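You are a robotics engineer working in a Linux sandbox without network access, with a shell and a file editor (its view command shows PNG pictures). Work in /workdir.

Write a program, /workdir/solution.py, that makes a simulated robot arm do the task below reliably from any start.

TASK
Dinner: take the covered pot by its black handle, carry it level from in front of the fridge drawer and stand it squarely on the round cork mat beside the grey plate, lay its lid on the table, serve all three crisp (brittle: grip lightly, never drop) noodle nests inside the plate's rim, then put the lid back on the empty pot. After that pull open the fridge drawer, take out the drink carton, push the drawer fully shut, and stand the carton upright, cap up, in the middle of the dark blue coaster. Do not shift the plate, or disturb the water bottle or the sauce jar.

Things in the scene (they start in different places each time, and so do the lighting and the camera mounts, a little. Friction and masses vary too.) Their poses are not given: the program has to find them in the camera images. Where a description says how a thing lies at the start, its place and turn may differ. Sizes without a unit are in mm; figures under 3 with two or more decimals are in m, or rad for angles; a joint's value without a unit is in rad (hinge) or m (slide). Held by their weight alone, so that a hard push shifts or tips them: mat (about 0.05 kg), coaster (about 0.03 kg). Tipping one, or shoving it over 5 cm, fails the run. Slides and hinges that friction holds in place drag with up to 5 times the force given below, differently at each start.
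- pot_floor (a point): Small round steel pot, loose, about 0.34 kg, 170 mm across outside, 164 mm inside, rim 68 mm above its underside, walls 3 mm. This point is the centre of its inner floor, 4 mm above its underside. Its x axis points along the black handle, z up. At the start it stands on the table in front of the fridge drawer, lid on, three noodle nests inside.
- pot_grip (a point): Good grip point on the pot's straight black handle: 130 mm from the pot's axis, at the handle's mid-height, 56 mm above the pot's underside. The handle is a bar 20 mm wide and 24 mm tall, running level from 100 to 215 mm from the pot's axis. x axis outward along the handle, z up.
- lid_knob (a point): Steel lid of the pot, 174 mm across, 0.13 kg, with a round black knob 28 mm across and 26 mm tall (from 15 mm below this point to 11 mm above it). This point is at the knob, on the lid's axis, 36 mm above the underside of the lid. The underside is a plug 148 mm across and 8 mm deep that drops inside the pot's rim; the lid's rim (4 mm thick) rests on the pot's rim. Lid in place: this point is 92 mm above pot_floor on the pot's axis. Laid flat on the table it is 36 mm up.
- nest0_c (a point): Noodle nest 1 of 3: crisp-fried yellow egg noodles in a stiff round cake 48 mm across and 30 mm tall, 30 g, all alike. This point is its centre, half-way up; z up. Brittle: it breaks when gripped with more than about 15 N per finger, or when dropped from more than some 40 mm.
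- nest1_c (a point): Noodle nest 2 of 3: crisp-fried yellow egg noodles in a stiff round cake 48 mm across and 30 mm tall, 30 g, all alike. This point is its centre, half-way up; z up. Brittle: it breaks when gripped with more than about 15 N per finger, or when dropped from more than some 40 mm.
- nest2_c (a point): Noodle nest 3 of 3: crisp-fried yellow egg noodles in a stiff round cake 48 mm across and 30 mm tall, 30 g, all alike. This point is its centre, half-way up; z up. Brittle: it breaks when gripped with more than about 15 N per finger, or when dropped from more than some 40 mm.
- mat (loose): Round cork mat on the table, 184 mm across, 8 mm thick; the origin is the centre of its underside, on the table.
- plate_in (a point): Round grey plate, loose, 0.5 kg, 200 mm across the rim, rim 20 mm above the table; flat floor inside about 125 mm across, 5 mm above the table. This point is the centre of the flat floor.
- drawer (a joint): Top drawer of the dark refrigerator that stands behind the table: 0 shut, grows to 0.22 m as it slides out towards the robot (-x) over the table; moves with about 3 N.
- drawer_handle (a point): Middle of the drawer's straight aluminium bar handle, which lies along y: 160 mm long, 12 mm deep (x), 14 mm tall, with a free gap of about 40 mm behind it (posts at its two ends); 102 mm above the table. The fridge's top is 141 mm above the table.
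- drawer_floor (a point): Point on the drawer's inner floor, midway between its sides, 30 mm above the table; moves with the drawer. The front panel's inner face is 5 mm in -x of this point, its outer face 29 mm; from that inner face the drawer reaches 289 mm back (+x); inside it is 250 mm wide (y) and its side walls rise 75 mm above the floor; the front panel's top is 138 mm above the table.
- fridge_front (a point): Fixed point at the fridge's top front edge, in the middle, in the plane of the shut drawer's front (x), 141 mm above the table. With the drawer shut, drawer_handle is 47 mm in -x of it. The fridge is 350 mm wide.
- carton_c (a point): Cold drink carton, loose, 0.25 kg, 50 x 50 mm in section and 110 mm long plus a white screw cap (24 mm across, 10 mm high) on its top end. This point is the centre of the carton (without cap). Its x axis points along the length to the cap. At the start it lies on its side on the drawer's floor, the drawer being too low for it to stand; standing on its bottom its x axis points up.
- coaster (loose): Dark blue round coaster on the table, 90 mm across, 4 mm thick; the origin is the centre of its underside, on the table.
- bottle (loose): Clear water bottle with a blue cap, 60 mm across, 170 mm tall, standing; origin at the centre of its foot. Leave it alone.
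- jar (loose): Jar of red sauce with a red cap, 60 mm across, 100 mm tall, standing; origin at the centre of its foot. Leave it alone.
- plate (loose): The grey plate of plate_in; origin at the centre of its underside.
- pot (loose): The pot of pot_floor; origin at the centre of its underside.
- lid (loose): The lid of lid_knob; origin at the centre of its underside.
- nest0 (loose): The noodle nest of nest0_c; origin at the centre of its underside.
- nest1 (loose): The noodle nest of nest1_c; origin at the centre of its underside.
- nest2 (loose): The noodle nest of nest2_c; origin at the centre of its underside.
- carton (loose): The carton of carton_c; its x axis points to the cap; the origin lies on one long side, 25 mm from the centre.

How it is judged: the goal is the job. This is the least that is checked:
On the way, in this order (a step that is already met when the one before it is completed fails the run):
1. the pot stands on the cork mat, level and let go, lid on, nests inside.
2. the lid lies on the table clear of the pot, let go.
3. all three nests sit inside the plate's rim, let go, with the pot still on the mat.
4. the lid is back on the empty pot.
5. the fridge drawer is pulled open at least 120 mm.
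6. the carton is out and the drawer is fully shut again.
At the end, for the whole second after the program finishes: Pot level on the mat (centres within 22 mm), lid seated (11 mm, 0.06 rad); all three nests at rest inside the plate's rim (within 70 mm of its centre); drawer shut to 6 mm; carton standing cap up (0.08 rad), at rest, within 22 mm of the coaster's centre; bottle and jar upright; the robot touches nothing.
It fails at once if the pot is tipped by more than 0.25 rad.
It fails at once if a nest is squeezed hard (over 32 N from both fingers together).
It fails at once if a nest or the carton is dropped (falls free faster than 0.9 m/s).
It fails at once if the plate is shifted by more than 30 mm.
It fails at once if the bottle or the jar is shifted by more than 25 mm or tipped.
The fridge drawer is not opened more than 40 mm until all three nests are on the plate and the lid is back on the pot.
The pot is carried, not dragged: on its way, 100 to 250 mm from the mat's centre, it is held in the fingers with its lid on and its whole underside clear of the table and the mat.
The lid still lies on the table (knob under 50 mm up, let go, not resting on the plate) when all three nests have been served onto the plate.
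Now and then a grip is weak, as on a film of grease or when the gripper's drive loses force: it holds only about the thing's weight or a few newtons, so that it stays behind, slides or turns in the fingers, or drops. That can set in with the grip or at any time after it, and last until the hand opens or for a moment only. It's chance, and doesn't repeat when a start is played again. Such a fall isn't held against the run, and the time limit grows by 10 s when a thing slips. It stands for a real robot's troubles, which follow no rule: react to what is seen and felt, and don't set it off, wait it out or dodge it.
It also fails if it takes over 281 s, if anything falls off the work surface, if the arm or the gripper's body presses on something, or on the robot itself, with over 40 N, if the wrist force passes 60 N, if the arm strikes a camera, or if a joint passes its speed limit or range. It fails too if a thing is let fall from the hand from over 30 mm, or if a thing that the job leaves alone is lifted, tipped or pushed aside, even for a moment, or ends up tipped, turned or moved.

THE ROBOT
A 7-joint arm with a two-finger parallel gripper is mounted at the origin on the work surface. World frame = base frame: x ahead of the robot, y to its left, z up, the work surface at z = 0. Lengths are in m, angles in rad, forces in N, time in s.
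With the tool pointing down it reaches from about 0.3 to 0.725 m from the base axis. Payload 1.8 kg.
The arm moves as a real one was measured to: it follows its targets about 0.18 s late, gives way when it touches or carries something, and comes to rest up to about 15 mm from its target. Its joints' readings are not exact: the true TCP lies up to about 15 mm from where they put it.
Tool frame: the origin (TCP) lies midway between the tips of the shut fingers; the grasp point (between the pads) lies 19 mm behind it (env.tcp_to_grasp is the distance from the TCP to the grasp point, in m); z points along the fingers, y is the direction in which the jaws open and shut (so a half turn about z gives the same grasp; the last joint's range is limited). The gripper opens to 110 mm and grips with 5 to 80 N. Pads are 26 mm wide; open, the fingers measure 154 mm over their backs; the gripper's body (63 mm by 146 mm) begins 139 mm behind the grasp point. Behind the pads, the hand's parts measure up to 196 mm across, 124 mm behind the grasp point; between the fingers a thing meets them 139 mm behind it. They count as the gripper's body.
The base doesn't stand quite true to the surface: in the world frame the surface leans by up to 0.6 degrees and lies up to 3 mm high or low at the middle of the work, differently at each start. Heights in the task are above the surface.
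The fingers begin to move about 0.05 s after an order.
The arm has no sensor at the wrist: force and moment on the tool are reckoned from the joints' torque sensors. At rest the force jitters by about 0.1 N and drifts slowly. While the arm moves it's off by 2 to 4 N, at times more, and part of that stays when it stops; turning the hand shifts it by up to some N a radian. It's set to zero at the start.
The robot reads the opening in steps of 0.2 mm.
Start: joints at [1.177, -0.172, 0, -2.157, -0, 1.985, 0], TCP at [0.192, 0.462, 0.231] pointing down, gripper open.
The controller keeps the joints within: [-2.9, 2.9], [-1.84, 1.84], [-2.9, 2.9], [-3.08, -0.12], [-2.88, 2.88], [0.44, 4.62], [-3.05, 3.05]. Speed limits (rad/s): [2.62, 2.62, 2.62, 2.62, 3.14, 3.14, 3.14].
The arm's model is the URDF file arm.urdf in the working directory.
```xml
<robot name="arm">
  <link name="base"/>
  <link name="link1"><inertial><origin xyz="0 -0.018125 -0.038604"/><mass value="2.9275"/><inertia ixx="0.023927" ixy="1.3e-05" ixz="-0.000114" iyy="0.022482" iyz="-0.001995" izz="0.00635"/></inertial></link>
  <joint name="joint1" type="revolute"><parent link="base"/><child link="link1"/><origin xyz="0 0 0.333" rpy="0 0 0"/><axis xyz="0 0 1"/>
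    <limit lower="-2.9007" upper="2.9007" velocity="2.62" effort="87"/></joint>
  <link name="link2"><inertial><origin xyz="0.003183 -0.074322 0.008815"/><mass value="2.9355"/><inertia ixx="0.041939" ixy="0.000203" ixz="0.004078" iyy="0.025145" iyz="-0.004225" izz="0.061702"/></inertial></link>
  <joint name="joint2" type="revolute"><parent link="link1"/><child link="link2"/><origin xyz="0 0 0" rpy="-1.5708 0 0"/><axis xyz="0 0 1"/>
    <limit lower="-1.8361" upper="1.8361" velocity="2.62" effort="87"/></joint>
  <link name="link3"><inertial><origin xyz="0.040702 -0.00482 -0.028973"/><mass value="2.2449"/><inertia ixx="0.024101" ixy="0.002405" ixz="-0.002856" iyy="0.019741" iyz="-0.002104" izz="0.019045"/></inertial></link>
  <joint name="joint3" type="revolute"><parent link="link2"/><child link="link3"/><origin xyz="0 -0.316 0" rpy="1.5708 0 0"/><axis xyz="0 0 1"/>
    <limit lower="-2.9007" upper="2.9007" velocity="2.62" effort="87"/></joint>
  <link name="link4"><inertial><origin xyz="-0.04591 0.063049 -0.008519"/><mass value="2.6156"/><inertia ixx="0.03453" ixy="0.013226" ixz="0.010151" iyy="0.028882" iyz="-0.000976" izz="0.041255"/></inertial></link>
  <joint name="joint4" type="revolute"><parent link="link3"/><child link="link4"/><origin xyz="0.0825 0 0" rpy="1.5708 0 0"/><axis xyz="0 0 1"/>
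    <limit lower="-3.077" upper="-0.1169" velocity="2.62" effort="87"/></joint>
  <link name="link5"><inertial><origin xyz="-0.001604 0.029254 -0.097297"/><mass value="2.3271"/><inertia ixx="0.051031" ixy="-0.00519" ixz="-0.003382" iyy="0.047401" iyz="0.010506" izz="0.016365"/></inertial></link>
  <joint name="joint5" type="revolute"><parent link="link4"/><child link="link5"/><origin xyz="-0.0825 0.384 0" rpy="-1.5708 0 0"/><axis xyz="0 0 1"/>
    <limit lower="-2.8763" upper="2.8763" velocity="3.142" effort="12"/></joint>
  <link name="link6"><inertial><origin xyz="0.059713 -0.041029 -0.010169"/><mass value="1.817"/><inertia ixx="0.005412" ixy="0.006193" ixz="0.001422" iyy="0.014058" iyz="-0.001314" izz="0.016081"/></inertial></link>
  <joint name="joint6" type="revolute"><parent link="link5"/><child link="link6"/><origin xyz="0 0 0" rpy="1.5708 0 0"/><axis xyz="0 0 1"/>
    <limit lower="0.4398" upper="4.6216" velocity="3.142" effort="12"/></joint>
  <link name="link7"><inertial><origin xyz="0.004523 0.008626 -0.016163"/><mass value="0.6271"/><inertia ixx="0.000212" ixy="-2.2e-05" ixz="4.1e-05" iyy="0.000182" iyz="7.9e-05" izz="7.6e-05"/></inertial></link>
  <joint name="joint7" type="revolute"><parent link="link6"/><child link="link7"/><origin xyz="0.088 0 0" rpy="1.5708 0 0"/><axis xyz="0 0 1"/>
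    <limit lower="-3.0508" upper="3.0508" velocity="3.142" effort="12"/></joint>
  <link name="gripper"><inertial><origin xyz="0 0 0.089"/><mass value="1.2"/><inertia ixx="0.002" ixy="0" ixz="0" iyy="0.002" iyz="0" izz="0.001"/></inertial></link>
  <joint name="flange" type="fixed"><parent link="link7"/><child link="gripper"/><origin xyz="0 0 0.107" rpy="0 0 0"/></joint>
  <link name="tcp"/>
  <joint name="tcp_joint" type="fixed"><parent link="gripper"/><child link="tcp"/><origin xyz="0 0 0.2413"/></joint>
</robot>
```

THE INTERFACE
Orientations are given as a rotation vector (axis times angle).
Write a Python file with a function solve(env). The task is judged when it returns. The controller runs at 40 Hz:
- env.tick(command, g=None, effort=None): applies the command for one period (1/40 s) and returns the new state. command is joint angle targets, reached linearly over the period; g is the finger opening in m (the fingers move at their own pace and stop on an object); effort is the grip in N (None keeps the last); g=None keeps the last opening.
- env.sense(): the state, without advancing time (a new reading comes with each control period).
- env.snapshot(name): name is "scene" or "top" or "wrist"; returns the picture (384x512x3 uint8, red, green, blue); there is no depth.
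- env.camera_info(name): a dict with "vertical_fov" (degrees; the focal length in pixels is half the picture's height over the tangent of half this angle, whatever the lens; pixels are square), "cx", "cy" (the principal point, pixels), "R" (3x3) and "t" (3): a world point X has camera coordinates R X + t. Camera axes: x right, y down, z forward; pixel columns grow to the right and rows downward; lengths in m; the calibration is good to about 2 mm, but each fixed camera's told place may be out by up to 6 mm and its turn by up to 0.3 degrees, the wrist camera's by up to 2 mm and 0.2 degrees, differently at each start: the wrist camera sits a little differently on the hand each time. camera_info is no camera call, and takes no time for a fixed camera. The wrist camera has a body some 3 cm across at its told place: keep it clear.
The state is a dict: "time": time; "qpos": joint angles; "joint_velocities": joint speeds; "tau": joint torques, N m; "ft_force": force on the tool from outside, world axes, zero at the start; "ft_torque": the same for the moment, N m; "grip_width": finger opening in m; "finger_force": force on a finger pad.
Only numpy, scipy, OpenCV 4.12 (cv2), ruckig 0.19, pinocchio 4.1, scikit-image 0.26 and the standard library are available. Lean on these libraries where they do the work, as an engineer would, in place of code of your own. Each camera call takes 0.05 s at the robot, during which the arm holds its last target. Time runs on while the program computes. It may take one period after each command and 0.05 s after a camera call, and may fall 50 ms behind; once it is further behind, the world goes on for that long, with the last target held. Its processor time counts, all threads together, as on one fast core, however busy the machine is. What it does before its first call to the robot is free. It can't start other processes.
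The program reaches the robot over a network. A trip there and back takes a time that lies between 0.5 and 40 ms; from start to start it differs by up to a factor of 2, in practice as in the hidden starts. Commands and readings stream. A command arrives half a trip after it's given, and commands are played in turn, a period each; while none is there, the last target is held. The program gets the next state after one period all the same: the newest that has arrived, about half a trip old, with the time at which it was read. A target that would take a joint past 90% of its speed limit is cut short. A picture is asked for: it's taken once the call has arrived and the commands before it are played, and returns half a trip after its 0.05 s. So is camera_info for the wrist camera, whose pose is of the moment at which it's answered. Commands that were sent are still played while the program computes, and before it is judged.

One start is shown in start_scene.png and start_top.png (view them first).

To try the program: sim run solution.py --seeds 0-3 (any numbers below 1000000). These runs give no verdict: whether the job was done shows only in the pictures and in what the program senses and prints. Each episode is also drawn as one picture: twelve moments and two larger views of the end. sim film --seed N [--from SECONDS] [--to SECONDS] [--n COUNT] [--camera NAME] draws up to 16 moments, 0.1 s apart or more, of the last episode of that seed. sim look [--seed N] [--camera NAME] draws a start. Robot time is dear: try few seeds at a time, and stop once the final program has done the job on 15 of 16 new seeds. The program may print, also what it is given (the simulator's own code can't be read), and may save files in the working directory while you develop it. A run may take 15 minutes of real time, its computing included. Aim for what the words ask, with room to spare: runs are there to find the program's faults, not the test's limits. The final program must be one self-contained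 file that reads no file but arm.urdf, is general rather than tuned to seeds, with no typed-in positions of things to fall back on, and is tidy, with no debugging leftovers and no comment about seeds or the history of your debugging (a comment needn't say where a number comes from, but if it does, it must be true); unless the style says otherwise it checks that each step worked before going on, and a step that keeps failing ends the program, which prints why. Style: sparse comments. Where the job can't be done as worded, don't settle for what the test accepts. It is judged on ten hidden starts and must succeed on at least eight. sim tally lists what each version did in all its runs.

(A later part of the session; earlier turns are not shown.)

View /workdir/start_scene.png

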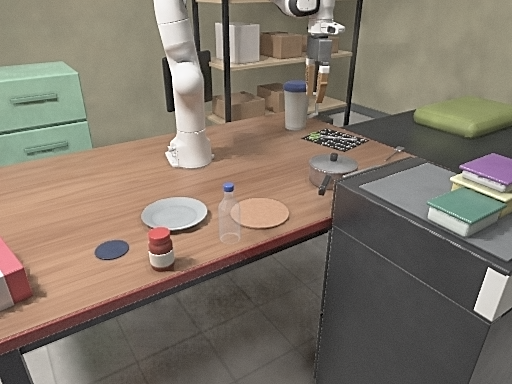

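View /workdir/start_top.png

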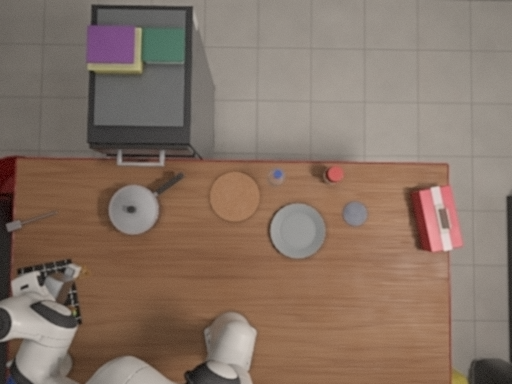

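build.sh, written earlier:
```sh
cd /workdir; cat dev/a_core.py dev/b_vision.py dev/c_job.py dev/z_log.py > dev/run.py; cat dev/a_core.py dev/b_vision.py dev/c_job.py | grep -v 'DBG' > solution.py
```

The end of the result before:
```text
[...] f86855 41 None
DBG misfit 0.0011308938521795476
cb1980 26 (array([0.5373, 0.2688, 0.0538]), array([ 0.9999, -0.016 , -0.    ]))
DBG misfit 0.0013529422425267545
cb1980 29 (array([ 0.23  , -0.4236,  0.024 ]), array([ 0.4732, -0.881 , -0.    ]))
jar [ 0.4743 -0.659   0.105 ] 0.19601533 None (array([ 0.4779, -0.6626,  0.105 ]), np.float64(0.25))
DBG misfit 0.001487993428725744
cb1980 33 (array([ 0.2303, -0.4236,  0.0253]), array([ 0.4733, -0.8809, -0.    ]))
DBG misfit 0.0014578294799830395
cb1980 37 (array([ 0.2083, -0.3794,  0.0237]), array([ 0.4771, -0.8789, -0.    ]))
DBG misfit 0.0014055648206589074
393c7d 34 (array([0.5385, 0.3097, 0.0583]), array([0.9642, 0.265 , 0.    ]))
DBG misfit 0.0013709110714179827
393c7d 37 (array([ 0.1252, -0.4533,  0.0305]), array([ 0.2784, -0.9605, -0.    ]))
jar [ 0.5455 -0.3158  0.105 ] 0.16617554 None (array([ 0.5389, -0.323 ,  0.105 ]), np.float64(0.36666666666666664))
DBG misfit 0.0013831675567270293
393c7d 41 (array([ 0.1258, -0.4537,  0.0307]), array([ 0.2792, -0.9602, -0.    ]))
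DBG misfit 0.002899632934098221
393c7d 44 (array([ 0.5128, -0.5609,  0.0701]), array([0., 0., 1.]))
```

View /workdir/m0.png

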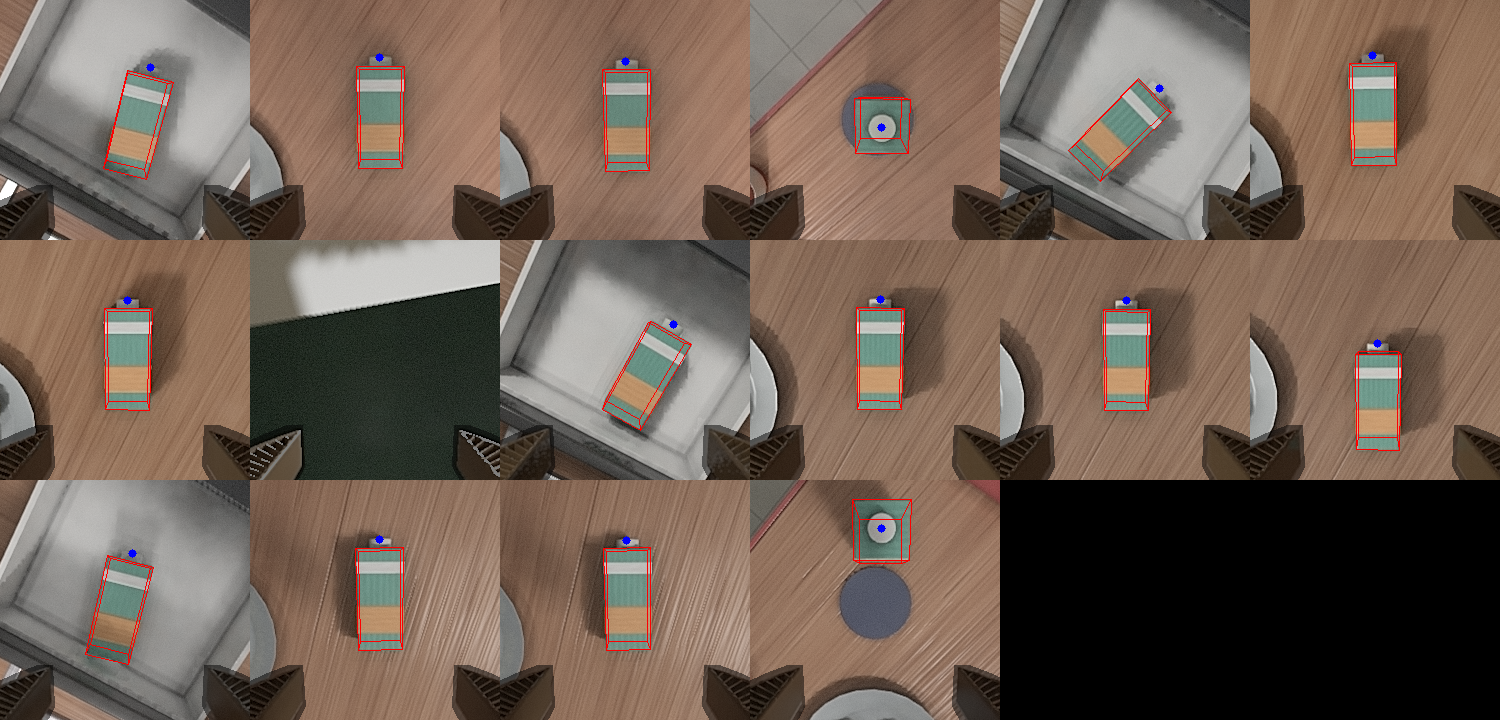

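```bash
cd /workdir; python3 - <<'E'
s=open('dev/c_job.py').read()
i=s.index("            cap = find_circle("); j=s.index("            self.coaster_seen = True")
s=s[:i]+s[j:]
open('dev/c_job.py','w').write(s)
E
sh dev/build.sh; sim run dev/run.py --seeds 5-6 > out.txt; grep -v "DBG track\|DBG bar" out.txt
```

```text
seed 5: ran (182.11 s, 1.13 s of it while the program computed)
  peaks (forces smoothed over 0.04 s; joint_speed as a share of its limit): {'wrist_N': 18.63, 'joint_speed': 0.65}
  printed:
    LOG 31d52d
    DBG done find the mat and the drawer 3.225
    DBG pot [0.4201 0.2991 0.0045] -0.9746287184604809 [ 0.4389 -0.0031  0.0002]
    DBG roomiest [0.4875 0.1998 0.0175 2.167  0.    ] 0.05122835505790484
    DBG held [ 0.1212 -0.0007 -0.0598] 0.0
    13 s, stand the pot on the mat: the pot slipped in the fingers
    DBG pot [0.4207 0.2994 0.0046] -0.9763023586278443 [ 0.4389 -0.0031  0.0002]
    DBG roomiest [0.4879 0.2    0.0176 2.1653 0.    ] 0.05133181508659797
    DBG held [ 0.1213 -0.0011 -0.06  ] -1.8991135491519597e-65
    DBG held [ 0.1216 -0.0008 -0.0513] 0.039999999999999994
    DBG held [ 0.1222 -0.0006 -0.0507] 0.07252723959138671
    DBG held [ 0.1218 -0.0006 -0.0508] 0.07252723959138671
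    DBG held [ 0.1223 -0.0006 -0.0509] 0.07252723959138671
    DBG held [ 0.1219 -0.     -0.0511] 0.07252723959138671
    DBG held [ 0.1225 -0.0006 -0.0508] 0.07252723959138671
    DBG held [ 0.1227 -0.0007 -0.051 ] 0.07252723959138671
    DBG held [ 0.1226 -0.0009 -0.0506] 0.07252723959138671
    DBG held [ 0.1226 -0.0006 -0.051 ] 0.07252723959138671
    DBG held [ 0.1224 -0.0007 -0.051 ] 0.07252723959138671
    DBG held [ 0.1222 -0.0004 -0.0511] 0.07252723959138671
    DBG set down [ 0.0028 -0.0007  0.0009]
    DBG pot [ 0.4428 -0.0056  0.0107] -2.5399190134224288 [ 0.4389 -0.0031  0.0002]
    DBG done stand the pot on the mat 35.3417
    DBG held [-0.0002  0.0008  0.0106] 4.5578725179647034e-64
    DBG set down [0.0009 0.0001 0.004 ]
    DBG lid 0 [0.4726 0.2102 0.0045] 1.0 0.82
    DBG done lay the lid on the table 47.35
    DBG served [ 0.3437 -0.2755 -0.0005] []
    DBG roomiest [ 0.4003 -0.0331  0.0227  0.5507 -0.26  ] 0.008163216333626863
    DBG nest [ 0.403  -0.0315  0.0147] [-0.0001  0.0009 -0.    ]
    DBG roomiest [ 0.4002 -0.0322  0.0227  0.5507 -0.26  ] 0.00747532636166047
    DBG roomiest [ 0.3294 -0.309   0.0125  0.5243 -0.26  ] 0.0662689547489598
    DBG set down [ 0.0001 -0.0003  0.0013]
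    DBG served [ 0.3434 -0.2758 -0.0001] [0.0367]
    DBG roomiest [ 0.4874 -0.0237  0.0227 -0.361   0.26  ] 0.007827179711426643
    DBG nest [ 0.4844 -0.0226  0.0147] [-0.0002  0.0012 -0.    ]
    DBG roomiest [ 0.4871 -0.0225  0.0227 -0.361   0.26  ] 0.007398946474809251
    DBG roomiest [ 0.3804 -0.2748  0.0129  0.3233  0.26  ] 0.014207022795484851
    DBG set down [0.0007 0.0002 0.0005]
    DBG served [ 0.3435 -0.2759  0.0001] [0.0366, 0.0344]
    DBG roomiest [0.4437 0.0399 0.0227 1.497  0.26  ] 0.007705077613230221
    DBG nest [0.4434 0.0368 0.0147] [-0.0015  0.001   0.    ]
    DBG roomiest [0.4419 0.0409 0.0227 1.597  0.26  ] 0.007394657639526556
    DBG roomiest [ 0.3334 -0.2467  0.0131 -1.0767  0.26  ] 0.012687113748117707
    DBG set down [ 0.0013 -0.0014  0.001 ]
    DBG served [ 0.3437 -0.2767  0.0005] [0.0359, 0.0284, 0.0338]
    DBG done serve the nests 98.425
    DBG done see the pot empty 100.4833
    DBG lid 0 [0.4726 0.21   0.0045] 1.0 0.83
    DBG seat [ 0.0305  0.2176 -0.0062]
    DBG held [-0.0008  0.0004  0.0109] 0.0
    DBG set down [ 0.0012 -0.0001 -0.0006]
    DBG lid 0 [ 0.4439 -0.009   0.0703] 0.99 0.92
    DBG seat [ 0.0017 -0.0015  0.0596]
    DBG done put the lid back 112.8333
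    DBG drawer 0.0
    DBG slid 0.21120899149253253 [ 0.643  -0.7155 -0.554  -0.3333 -0.0501  0.2773]
    DBG drawer 0.20970899149253253
    DBG done open the drawer 124.0083
    DBG misfit 0.005617112872133155
    DBG carton [0.5336 0.2889 0.0552] [ 0.9952 -0.0976 -0.    ]
    DBG roomiest [ 0.5336  0.2889  0.0412 -0.0978  0.    ] 0.03363220854434512
    DBG shifted 0 0.84
    DBG set down [-0.0001 -0.     -0.008 ]
    DBG misfit 0.0015114274900914022
    DBG carton [ 0.1693 -0.4378  0.0254] [ 0.3672 -0.9301 -0.    ]
    DBG done take the carton out 142.025
    DBG drawer 0.20970899149253253
    DBG slid 0.0014369513939536116 [-0.4149 -1.4037 -1.4689 -0.3817 -0.1246  0.3338]
    DBG drawer -6.304860604633422e-05
    DBG done shut the drawer 156.2833
    DBG misfit 0.0015359002947961586
    DBG carton [ 0.1694 -0.4378  0.0254] [ 0.3615 -0.9324 -0.    ]
    DBG off centre [-0.2488  0.1006  0.0247]
    DBG roomiest [ 0.4264 -0.549   0.0514 -0.9105  0.7854] 0.08447188324696078
    DBG shifted 0 0.87
    DBG shifted 0 0.85
    DBG set down [ 0.0011 -0.0015  0.0072]
    DBG misfit 0.0014881938509136456
    DBG carton [ 0.4181 -0.5468  0.0597] [0. 0. 1.]
    DBG off centre [-0.0001 -0.0084  0.059 ]
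    DBG done stand the carton on the coaster 180.6917
seed 6: ran (147.17 s, 1.35 s of it while the program computed)
  peaks (forces smoothed over 0.04 s; joint_speed as a share of its limit): {'wrist_N': 6.83, 'joint_speed': 0.57}
  printed:
    LOG e0deab
    DBG done find the mat and the drawer 3.225
    DBG pot [0.4883 0.3387 0.01  ] -2.946339588914326 [ 0.4363 -0.0369  0.0043]
    DBG roomiest [0.3706 0.3154 0.023  0.1953 0.    ] 0.12228363884208679
    DBG held [ 0.1192 -0.0018 -0.0609] 0.0
    DBG held [ 0.1202 -0.0015 -0.0593] 0.04
    DBG held [ 0.1195 -0.0018 -0.0593] 0.013413368253530813
    DBG held [ 0.1193 -0.0018 -0.0593] 0.013413368253530813
    DBG held [ 0.1192 -0.0019 -0.0596] 0.013413368253530813
    DBG held [ 0.1193 -0.0021 -0.0596] 0.013413368253530813
    DBG held [ 0.1195 -0.0017 -0.0596] 0.013413368253530813
    DBG set down [0.0015 0.0001 0.0056]
    DBG pot [ 0.4382 -0.0403  0.0168] 2.1533081347613408 [ 0.4363 -0.0369  0.0043]
    DBG done stand the pot on the mat 23.575
    DBG held [-0.0008  0.0004  0.0105] 0.0
    DBG set down [0.0009 0.0002 0.0045]
    DBG lid 0 [0.4578 0.1808 0.0089] 1.0 1.0
    DBG done lay the lid on the table 34.6917
    DBG served [ 0.3412 -0.264   0.0082] []
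    DBG roomiest [ 0.4158 -0.0838  0.0288 -2.0776  0.26  ] 0.008198629009397648
    DBG nest [ 0.4173 -0.0811  0.0208] [-0.0006  0.0012 -0.    ]
    DBG roomiest [ 0.4151 -0.0826  0.0288 -2.0776  0.26  ] 0.009513494410722939
    DBG roomiest [ 0.3281 -0.2987  0.0212 -2.0585  0.26  ] 0.10896923337489672
    DBG set down [ 0.0003 -0.0008  0.0009]
    DBG served [ 0.3418 -0.264   0.0083] [0.037]
    DBG roomiest [ 0.4808 -0.0422  0.0288 -0.0876  0.26  ] 0.009418249254880814
    DBG nest [ 0.4776 -0.042   0.0208] [-0.0019  0.0007 -0.    ]
    DBG roomiest [ 0.4773 -0.0413  0.0288  0.0124  0.13  ] 0.00917827239000149
    DBG roomiest [ 0.3772 -0.2635  0.0213  0.3422  0.13  ] 0.017470091218949546
    DBG set down [ 0.0009 -0.0004  0.0001]
    DBG served [ 0.3397 -0.2657  0.0084] [0.0367, 0.0368]
    DBG roomiest [ 0.4143  0.0001  0.0288 -1.1065 -0.26  ] 0.0076662167551941746
    DBG nest [ 0.4157 -0.0027  0.0208] [-0.0003 -0.0001 -0.    ]
    DBG roomiest [ 0.414   0.      0.0288 -1.1065 -0.26  ] 0.007910540482915215
    DBG roomiest [ 0.3117 -0.2415  0.0214 -0.8638 -0.26  ] 0.011341256903929502
    79 s, serve the nests: the nest slipped out
    DBG served [ 0.3412 -0.2641  0.0086] [0.0369, 0.0369]
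    DBG roomiest [ 0.4129  0.0086  0.0288 -1.0792  0.    ] -0.0007154097675971804
    DBG nest [0.4129 0.0086 0.0208] [-0.0005  0.0015 -0.    ]
    DBG roomiest [ 0.4116  0.0114  0.0288 -0.9792 -0.13  ] -8.189582157039355e-05
    DBG roomiest [ 0.3142 -0.2411  0.0216 -0.8587 -0.13  ] 0.013466293891261312
    DBG set down [ 0.0002 -0.0001 -0.0009]
    DBG served [ 0.3408 -0.2645  0.0088] [0.0321, 0.0365, 0.0365]
    DBG done serve the nests 95.6083
    DBG done see the pot empty 97.225
    DBG lid 0 [0.4584 0.1841 0.0089] 1.0 1.01
    DBG seat [ 0.0211  0.2175 -0.0078]
    DBG held [-0.001  -0.      0.0107] 0.0
    DBG set down [ 0.0012 -0.0002  0.0076]
    DBG lid 0 [ 0.4392 -0.0334  0.0847] 0.96 1.26
    DBG seat [ 0.0019 -0.      0.068 ]
    DBG held [-0.0008 -0.      0.0106] 0.0
    DBG set down [ 0.0009 -0.0002  0.0076]
    DBG lid 0 [ 0.4391 -0.0334  0.0848] 0.97 1.26
    DBG seat [0.0017 0.     0.0681]
    DBG held [-0.0004 -0.      0.0108] 0.0
    DBG set down [ 0.001  -0.0003  0.0075]
    DBG lid 0 [ 0.4391 -0.0334  0.0847] 0.96 1.26
    DBG seat [0.0018 0.     0.068 ]
    DBG held [-0.0002  0.      0.0107] 0.0
    DBG set down [ 0.0008 -0.0002  0.0075]
    DBG lid 0 [ 0.439  -0.0333  0.0848] 0.96 1.26
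    DBG seat [0.0016 0.0001 0.068 ]
    DBG held [-0.0003 -0.0001  0.0108] 0.0
    DBG set down [ 0.0008 -0.0002  0.0075]
    DBG lid 0 [ 0.4389 -0.0333  0.0848] 0.95 1.27
    DBG seat [0.0016 0.0001 0.0681]
    Stopped: could not put the lid back: it is still not done
seed 5 drawn, picture: /workdir/pics/film_13_5.png
seed 6 drawn, picture: /workdir/pics/film_13_6.png
2 run
```

```bash
cd /workdir; python3 dev/show.py e0deab v "[10,11,12,21,22,23,24,25,26,27,28,29]"; python3 dev/show.py e0deab t 68 112
```

View /workdir/m0.png

View /workdir/m1.png

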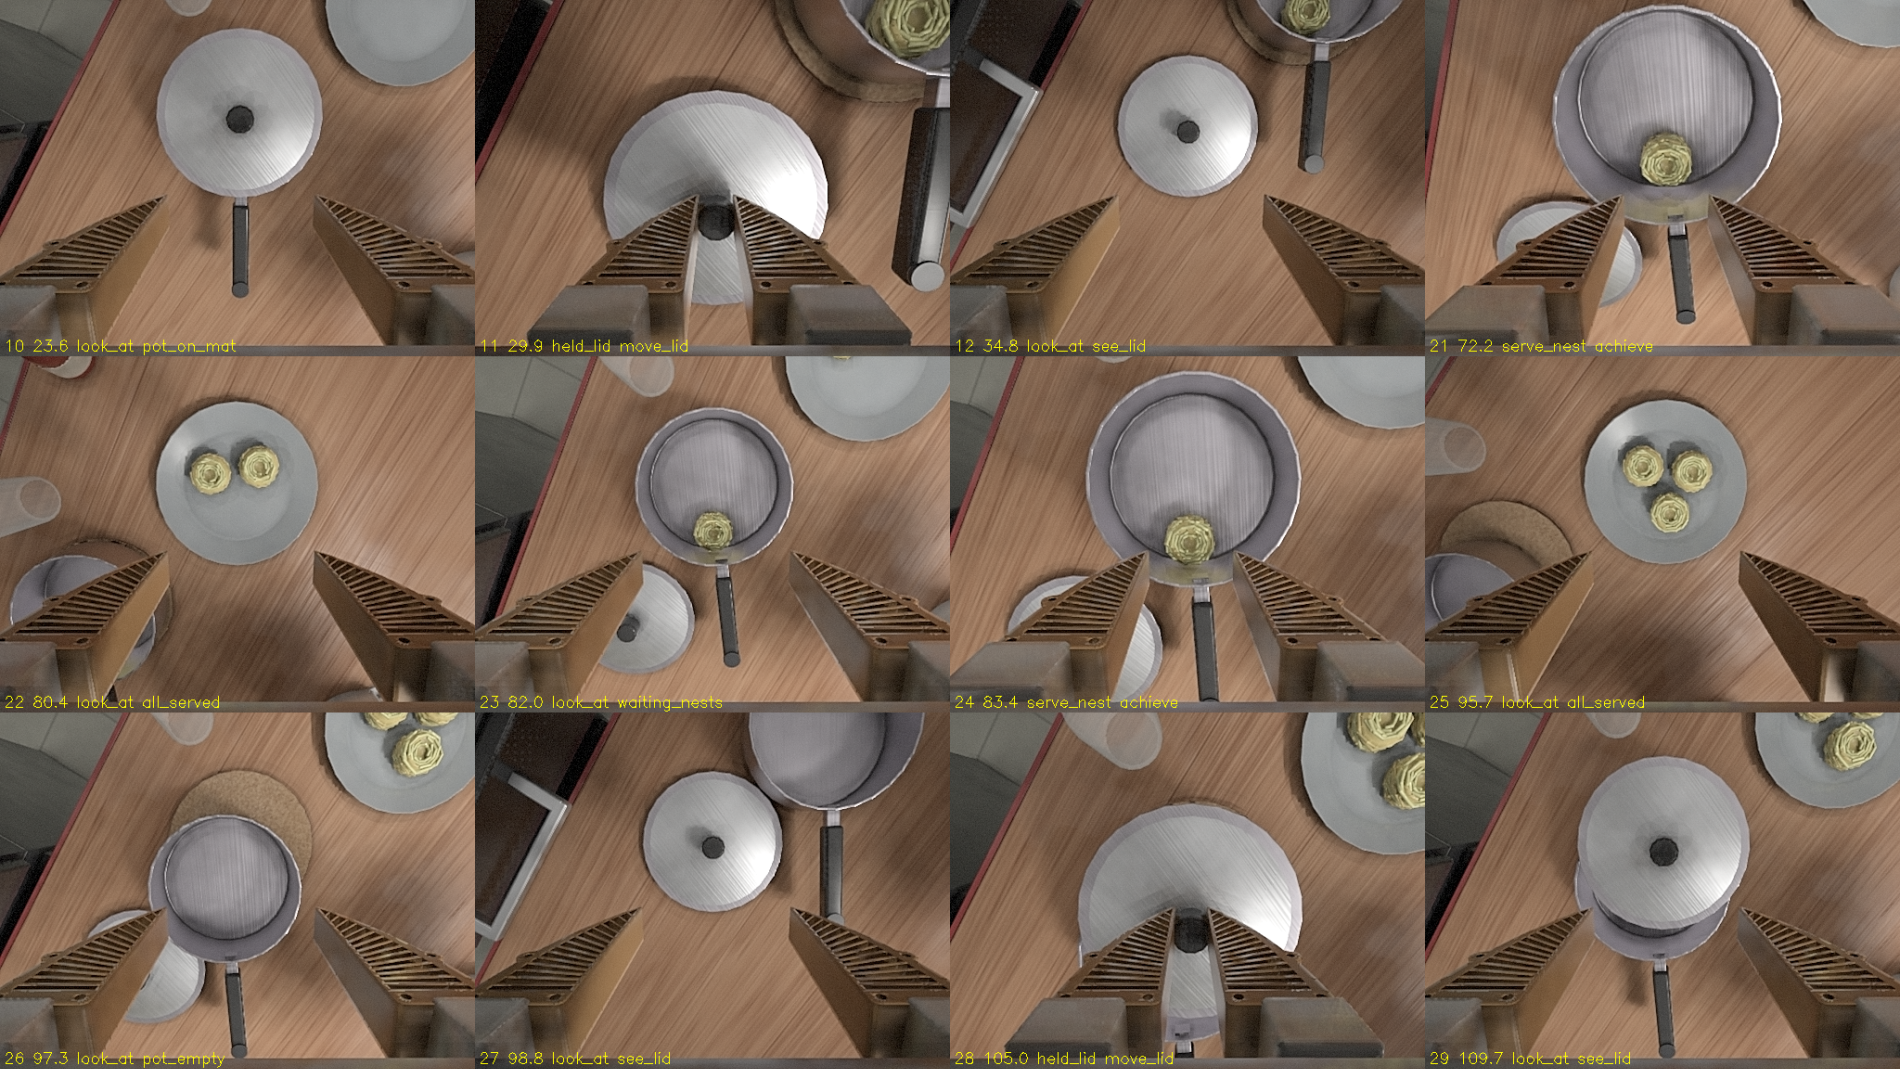

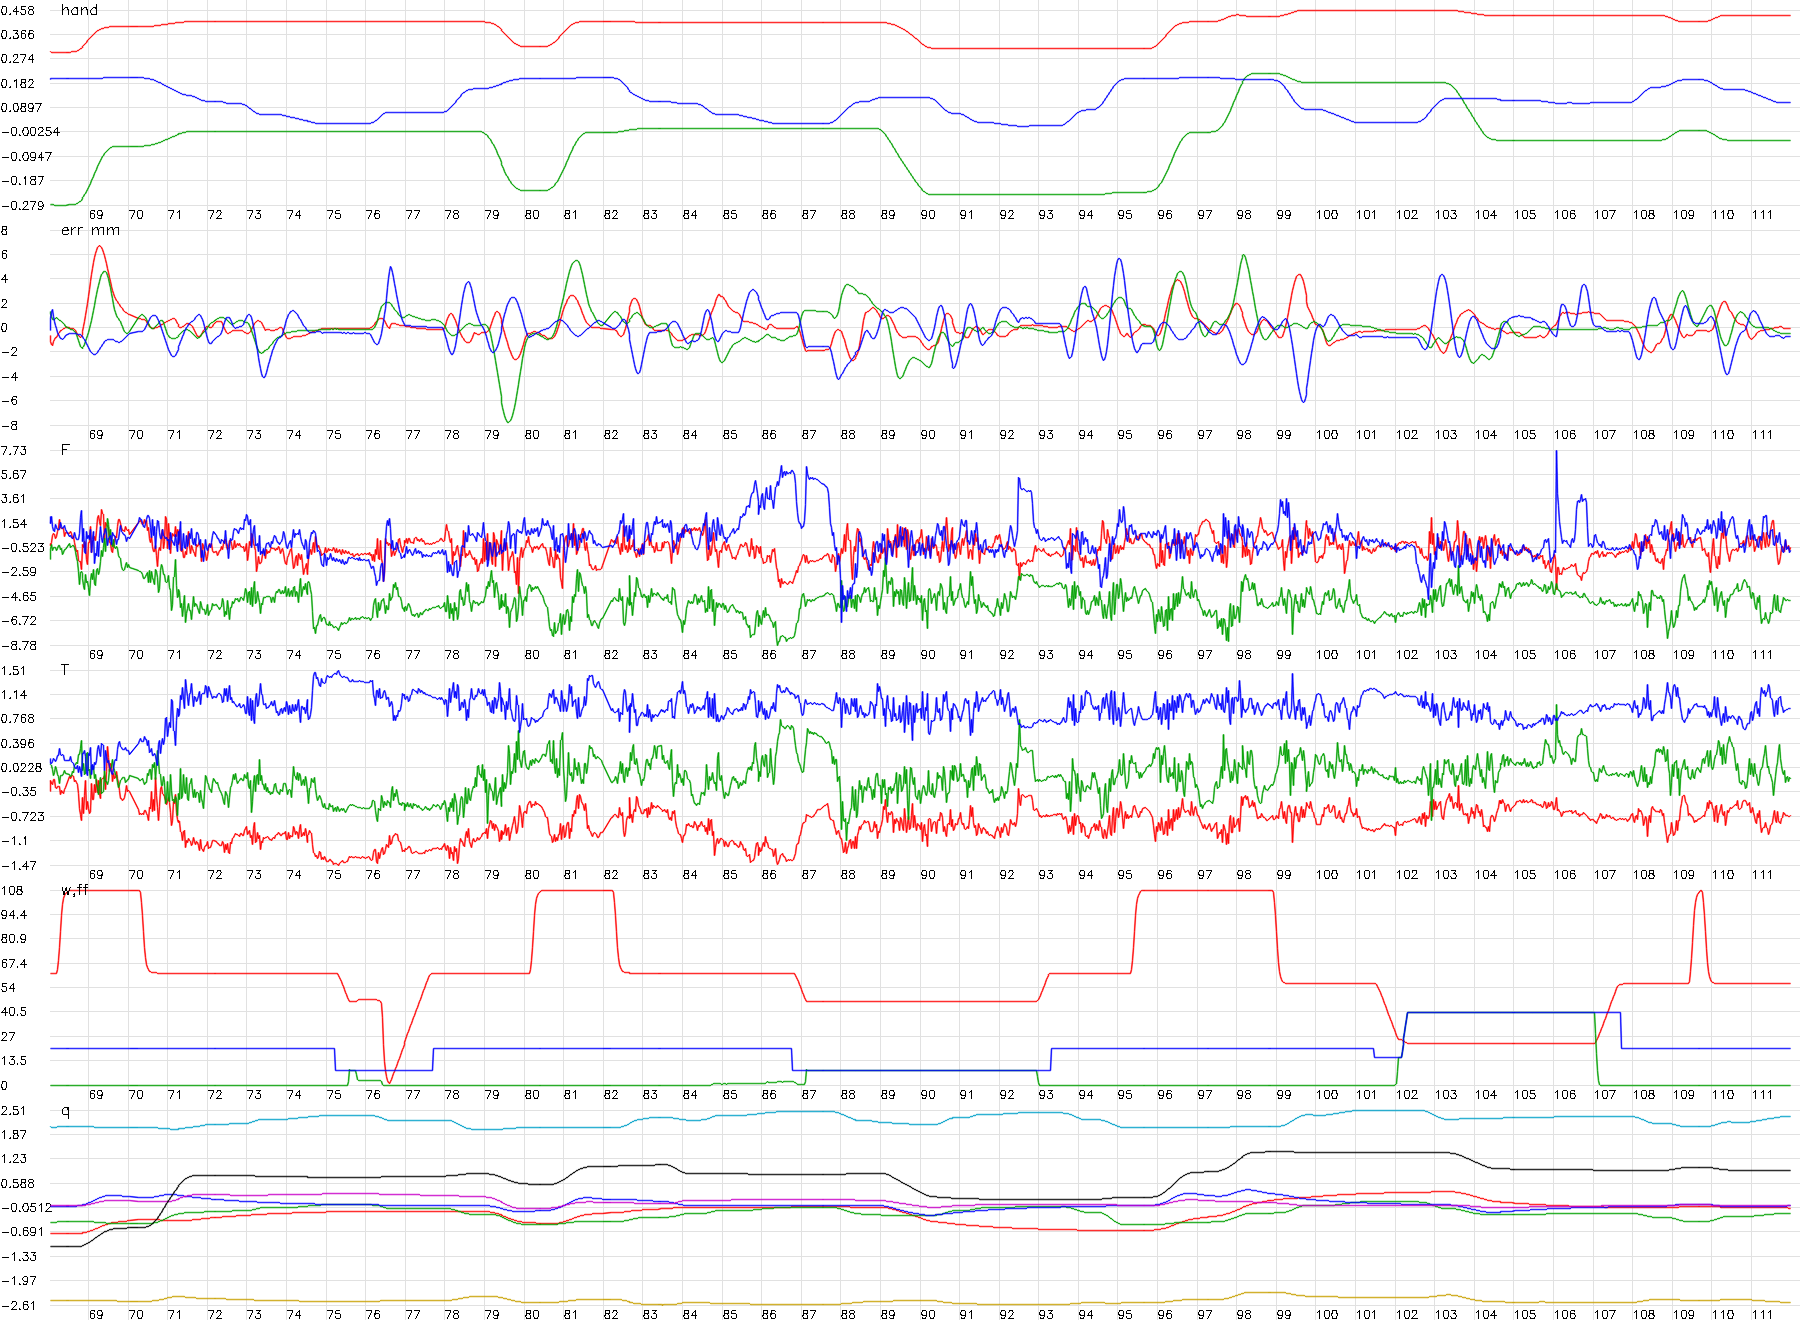

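```bash
cd /workdir; sim film --seed 6 --from 84 --to 90 --n 16 --camera wrist; cat > dev/t9.py <<'E'
exec(open('dev/lib.py').read())
L,V=load('e0deab'); pot=np.array([0.4382,-0.0403,0.0168]); ims=[]
for i in (20,21,23,24):
    v=V[i]; rim,sh=fit_circle(v,pot+POT_RIM*UP,POT_R-.001,(.008,.004),free_height=False); p=rim-POT_RIM*UP
    N=find_nests(v,p+POT_FLOOR*UP,.065); print(i,p,sh,N,span(np.array(N),p))
    im=draw(v,np.vstack([rim_points(rim,.085,40),rim_points(p+.004*UP,.082,40)]+[rim_points(n+.03*UP,NEST_R) for n in N]))
    ims+=[cv2.resize(a[:260,130:390],None,fx=1.8,fy=1.8) for a in (im,G(v.colour[...,1],0,.12))]
mont(ims,4)
E
python3 dev/t9.py
```

View /workdir/m0.png

```text
picture: /workdir/pics/part_0_6.png
20 [ 0.437  -0.0425  0.0168] 0.7 [array([ 0.4157, -0.0027,  0.0208])] [0.0452]
21 [ 0.4362 -0.0442  0.0168] 0.6916666666666667 [array([ 0.4154, -0.0028,  0.0208])] [0.0463]
23 [ 0.4373 -0.0417  0.0168] 0.6333333333333333 [array([0.4129, 0.0086, 0.0208])] [0.0558]
24 [ 0.4377 -0.041   0.0168] 0.6166666666666667 [array([0.4124, 0.0101, 0.0208])] [0.0571]
```

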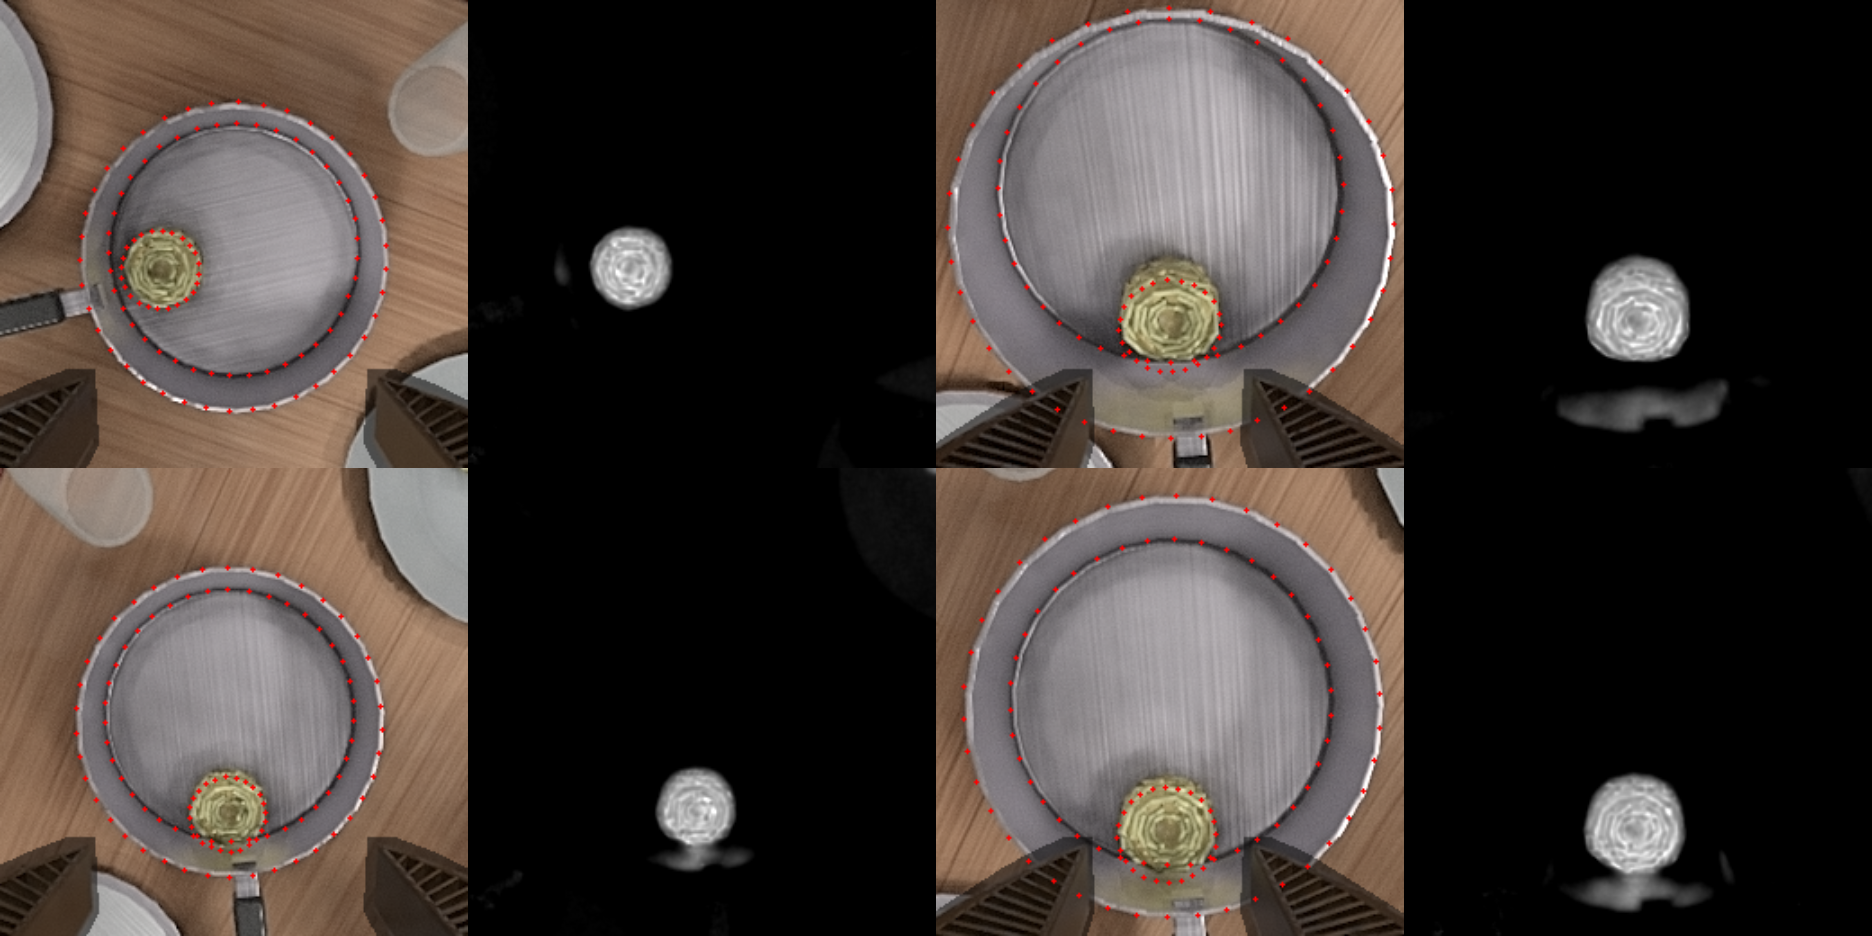

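View /workdir/pics/part_0_6.png

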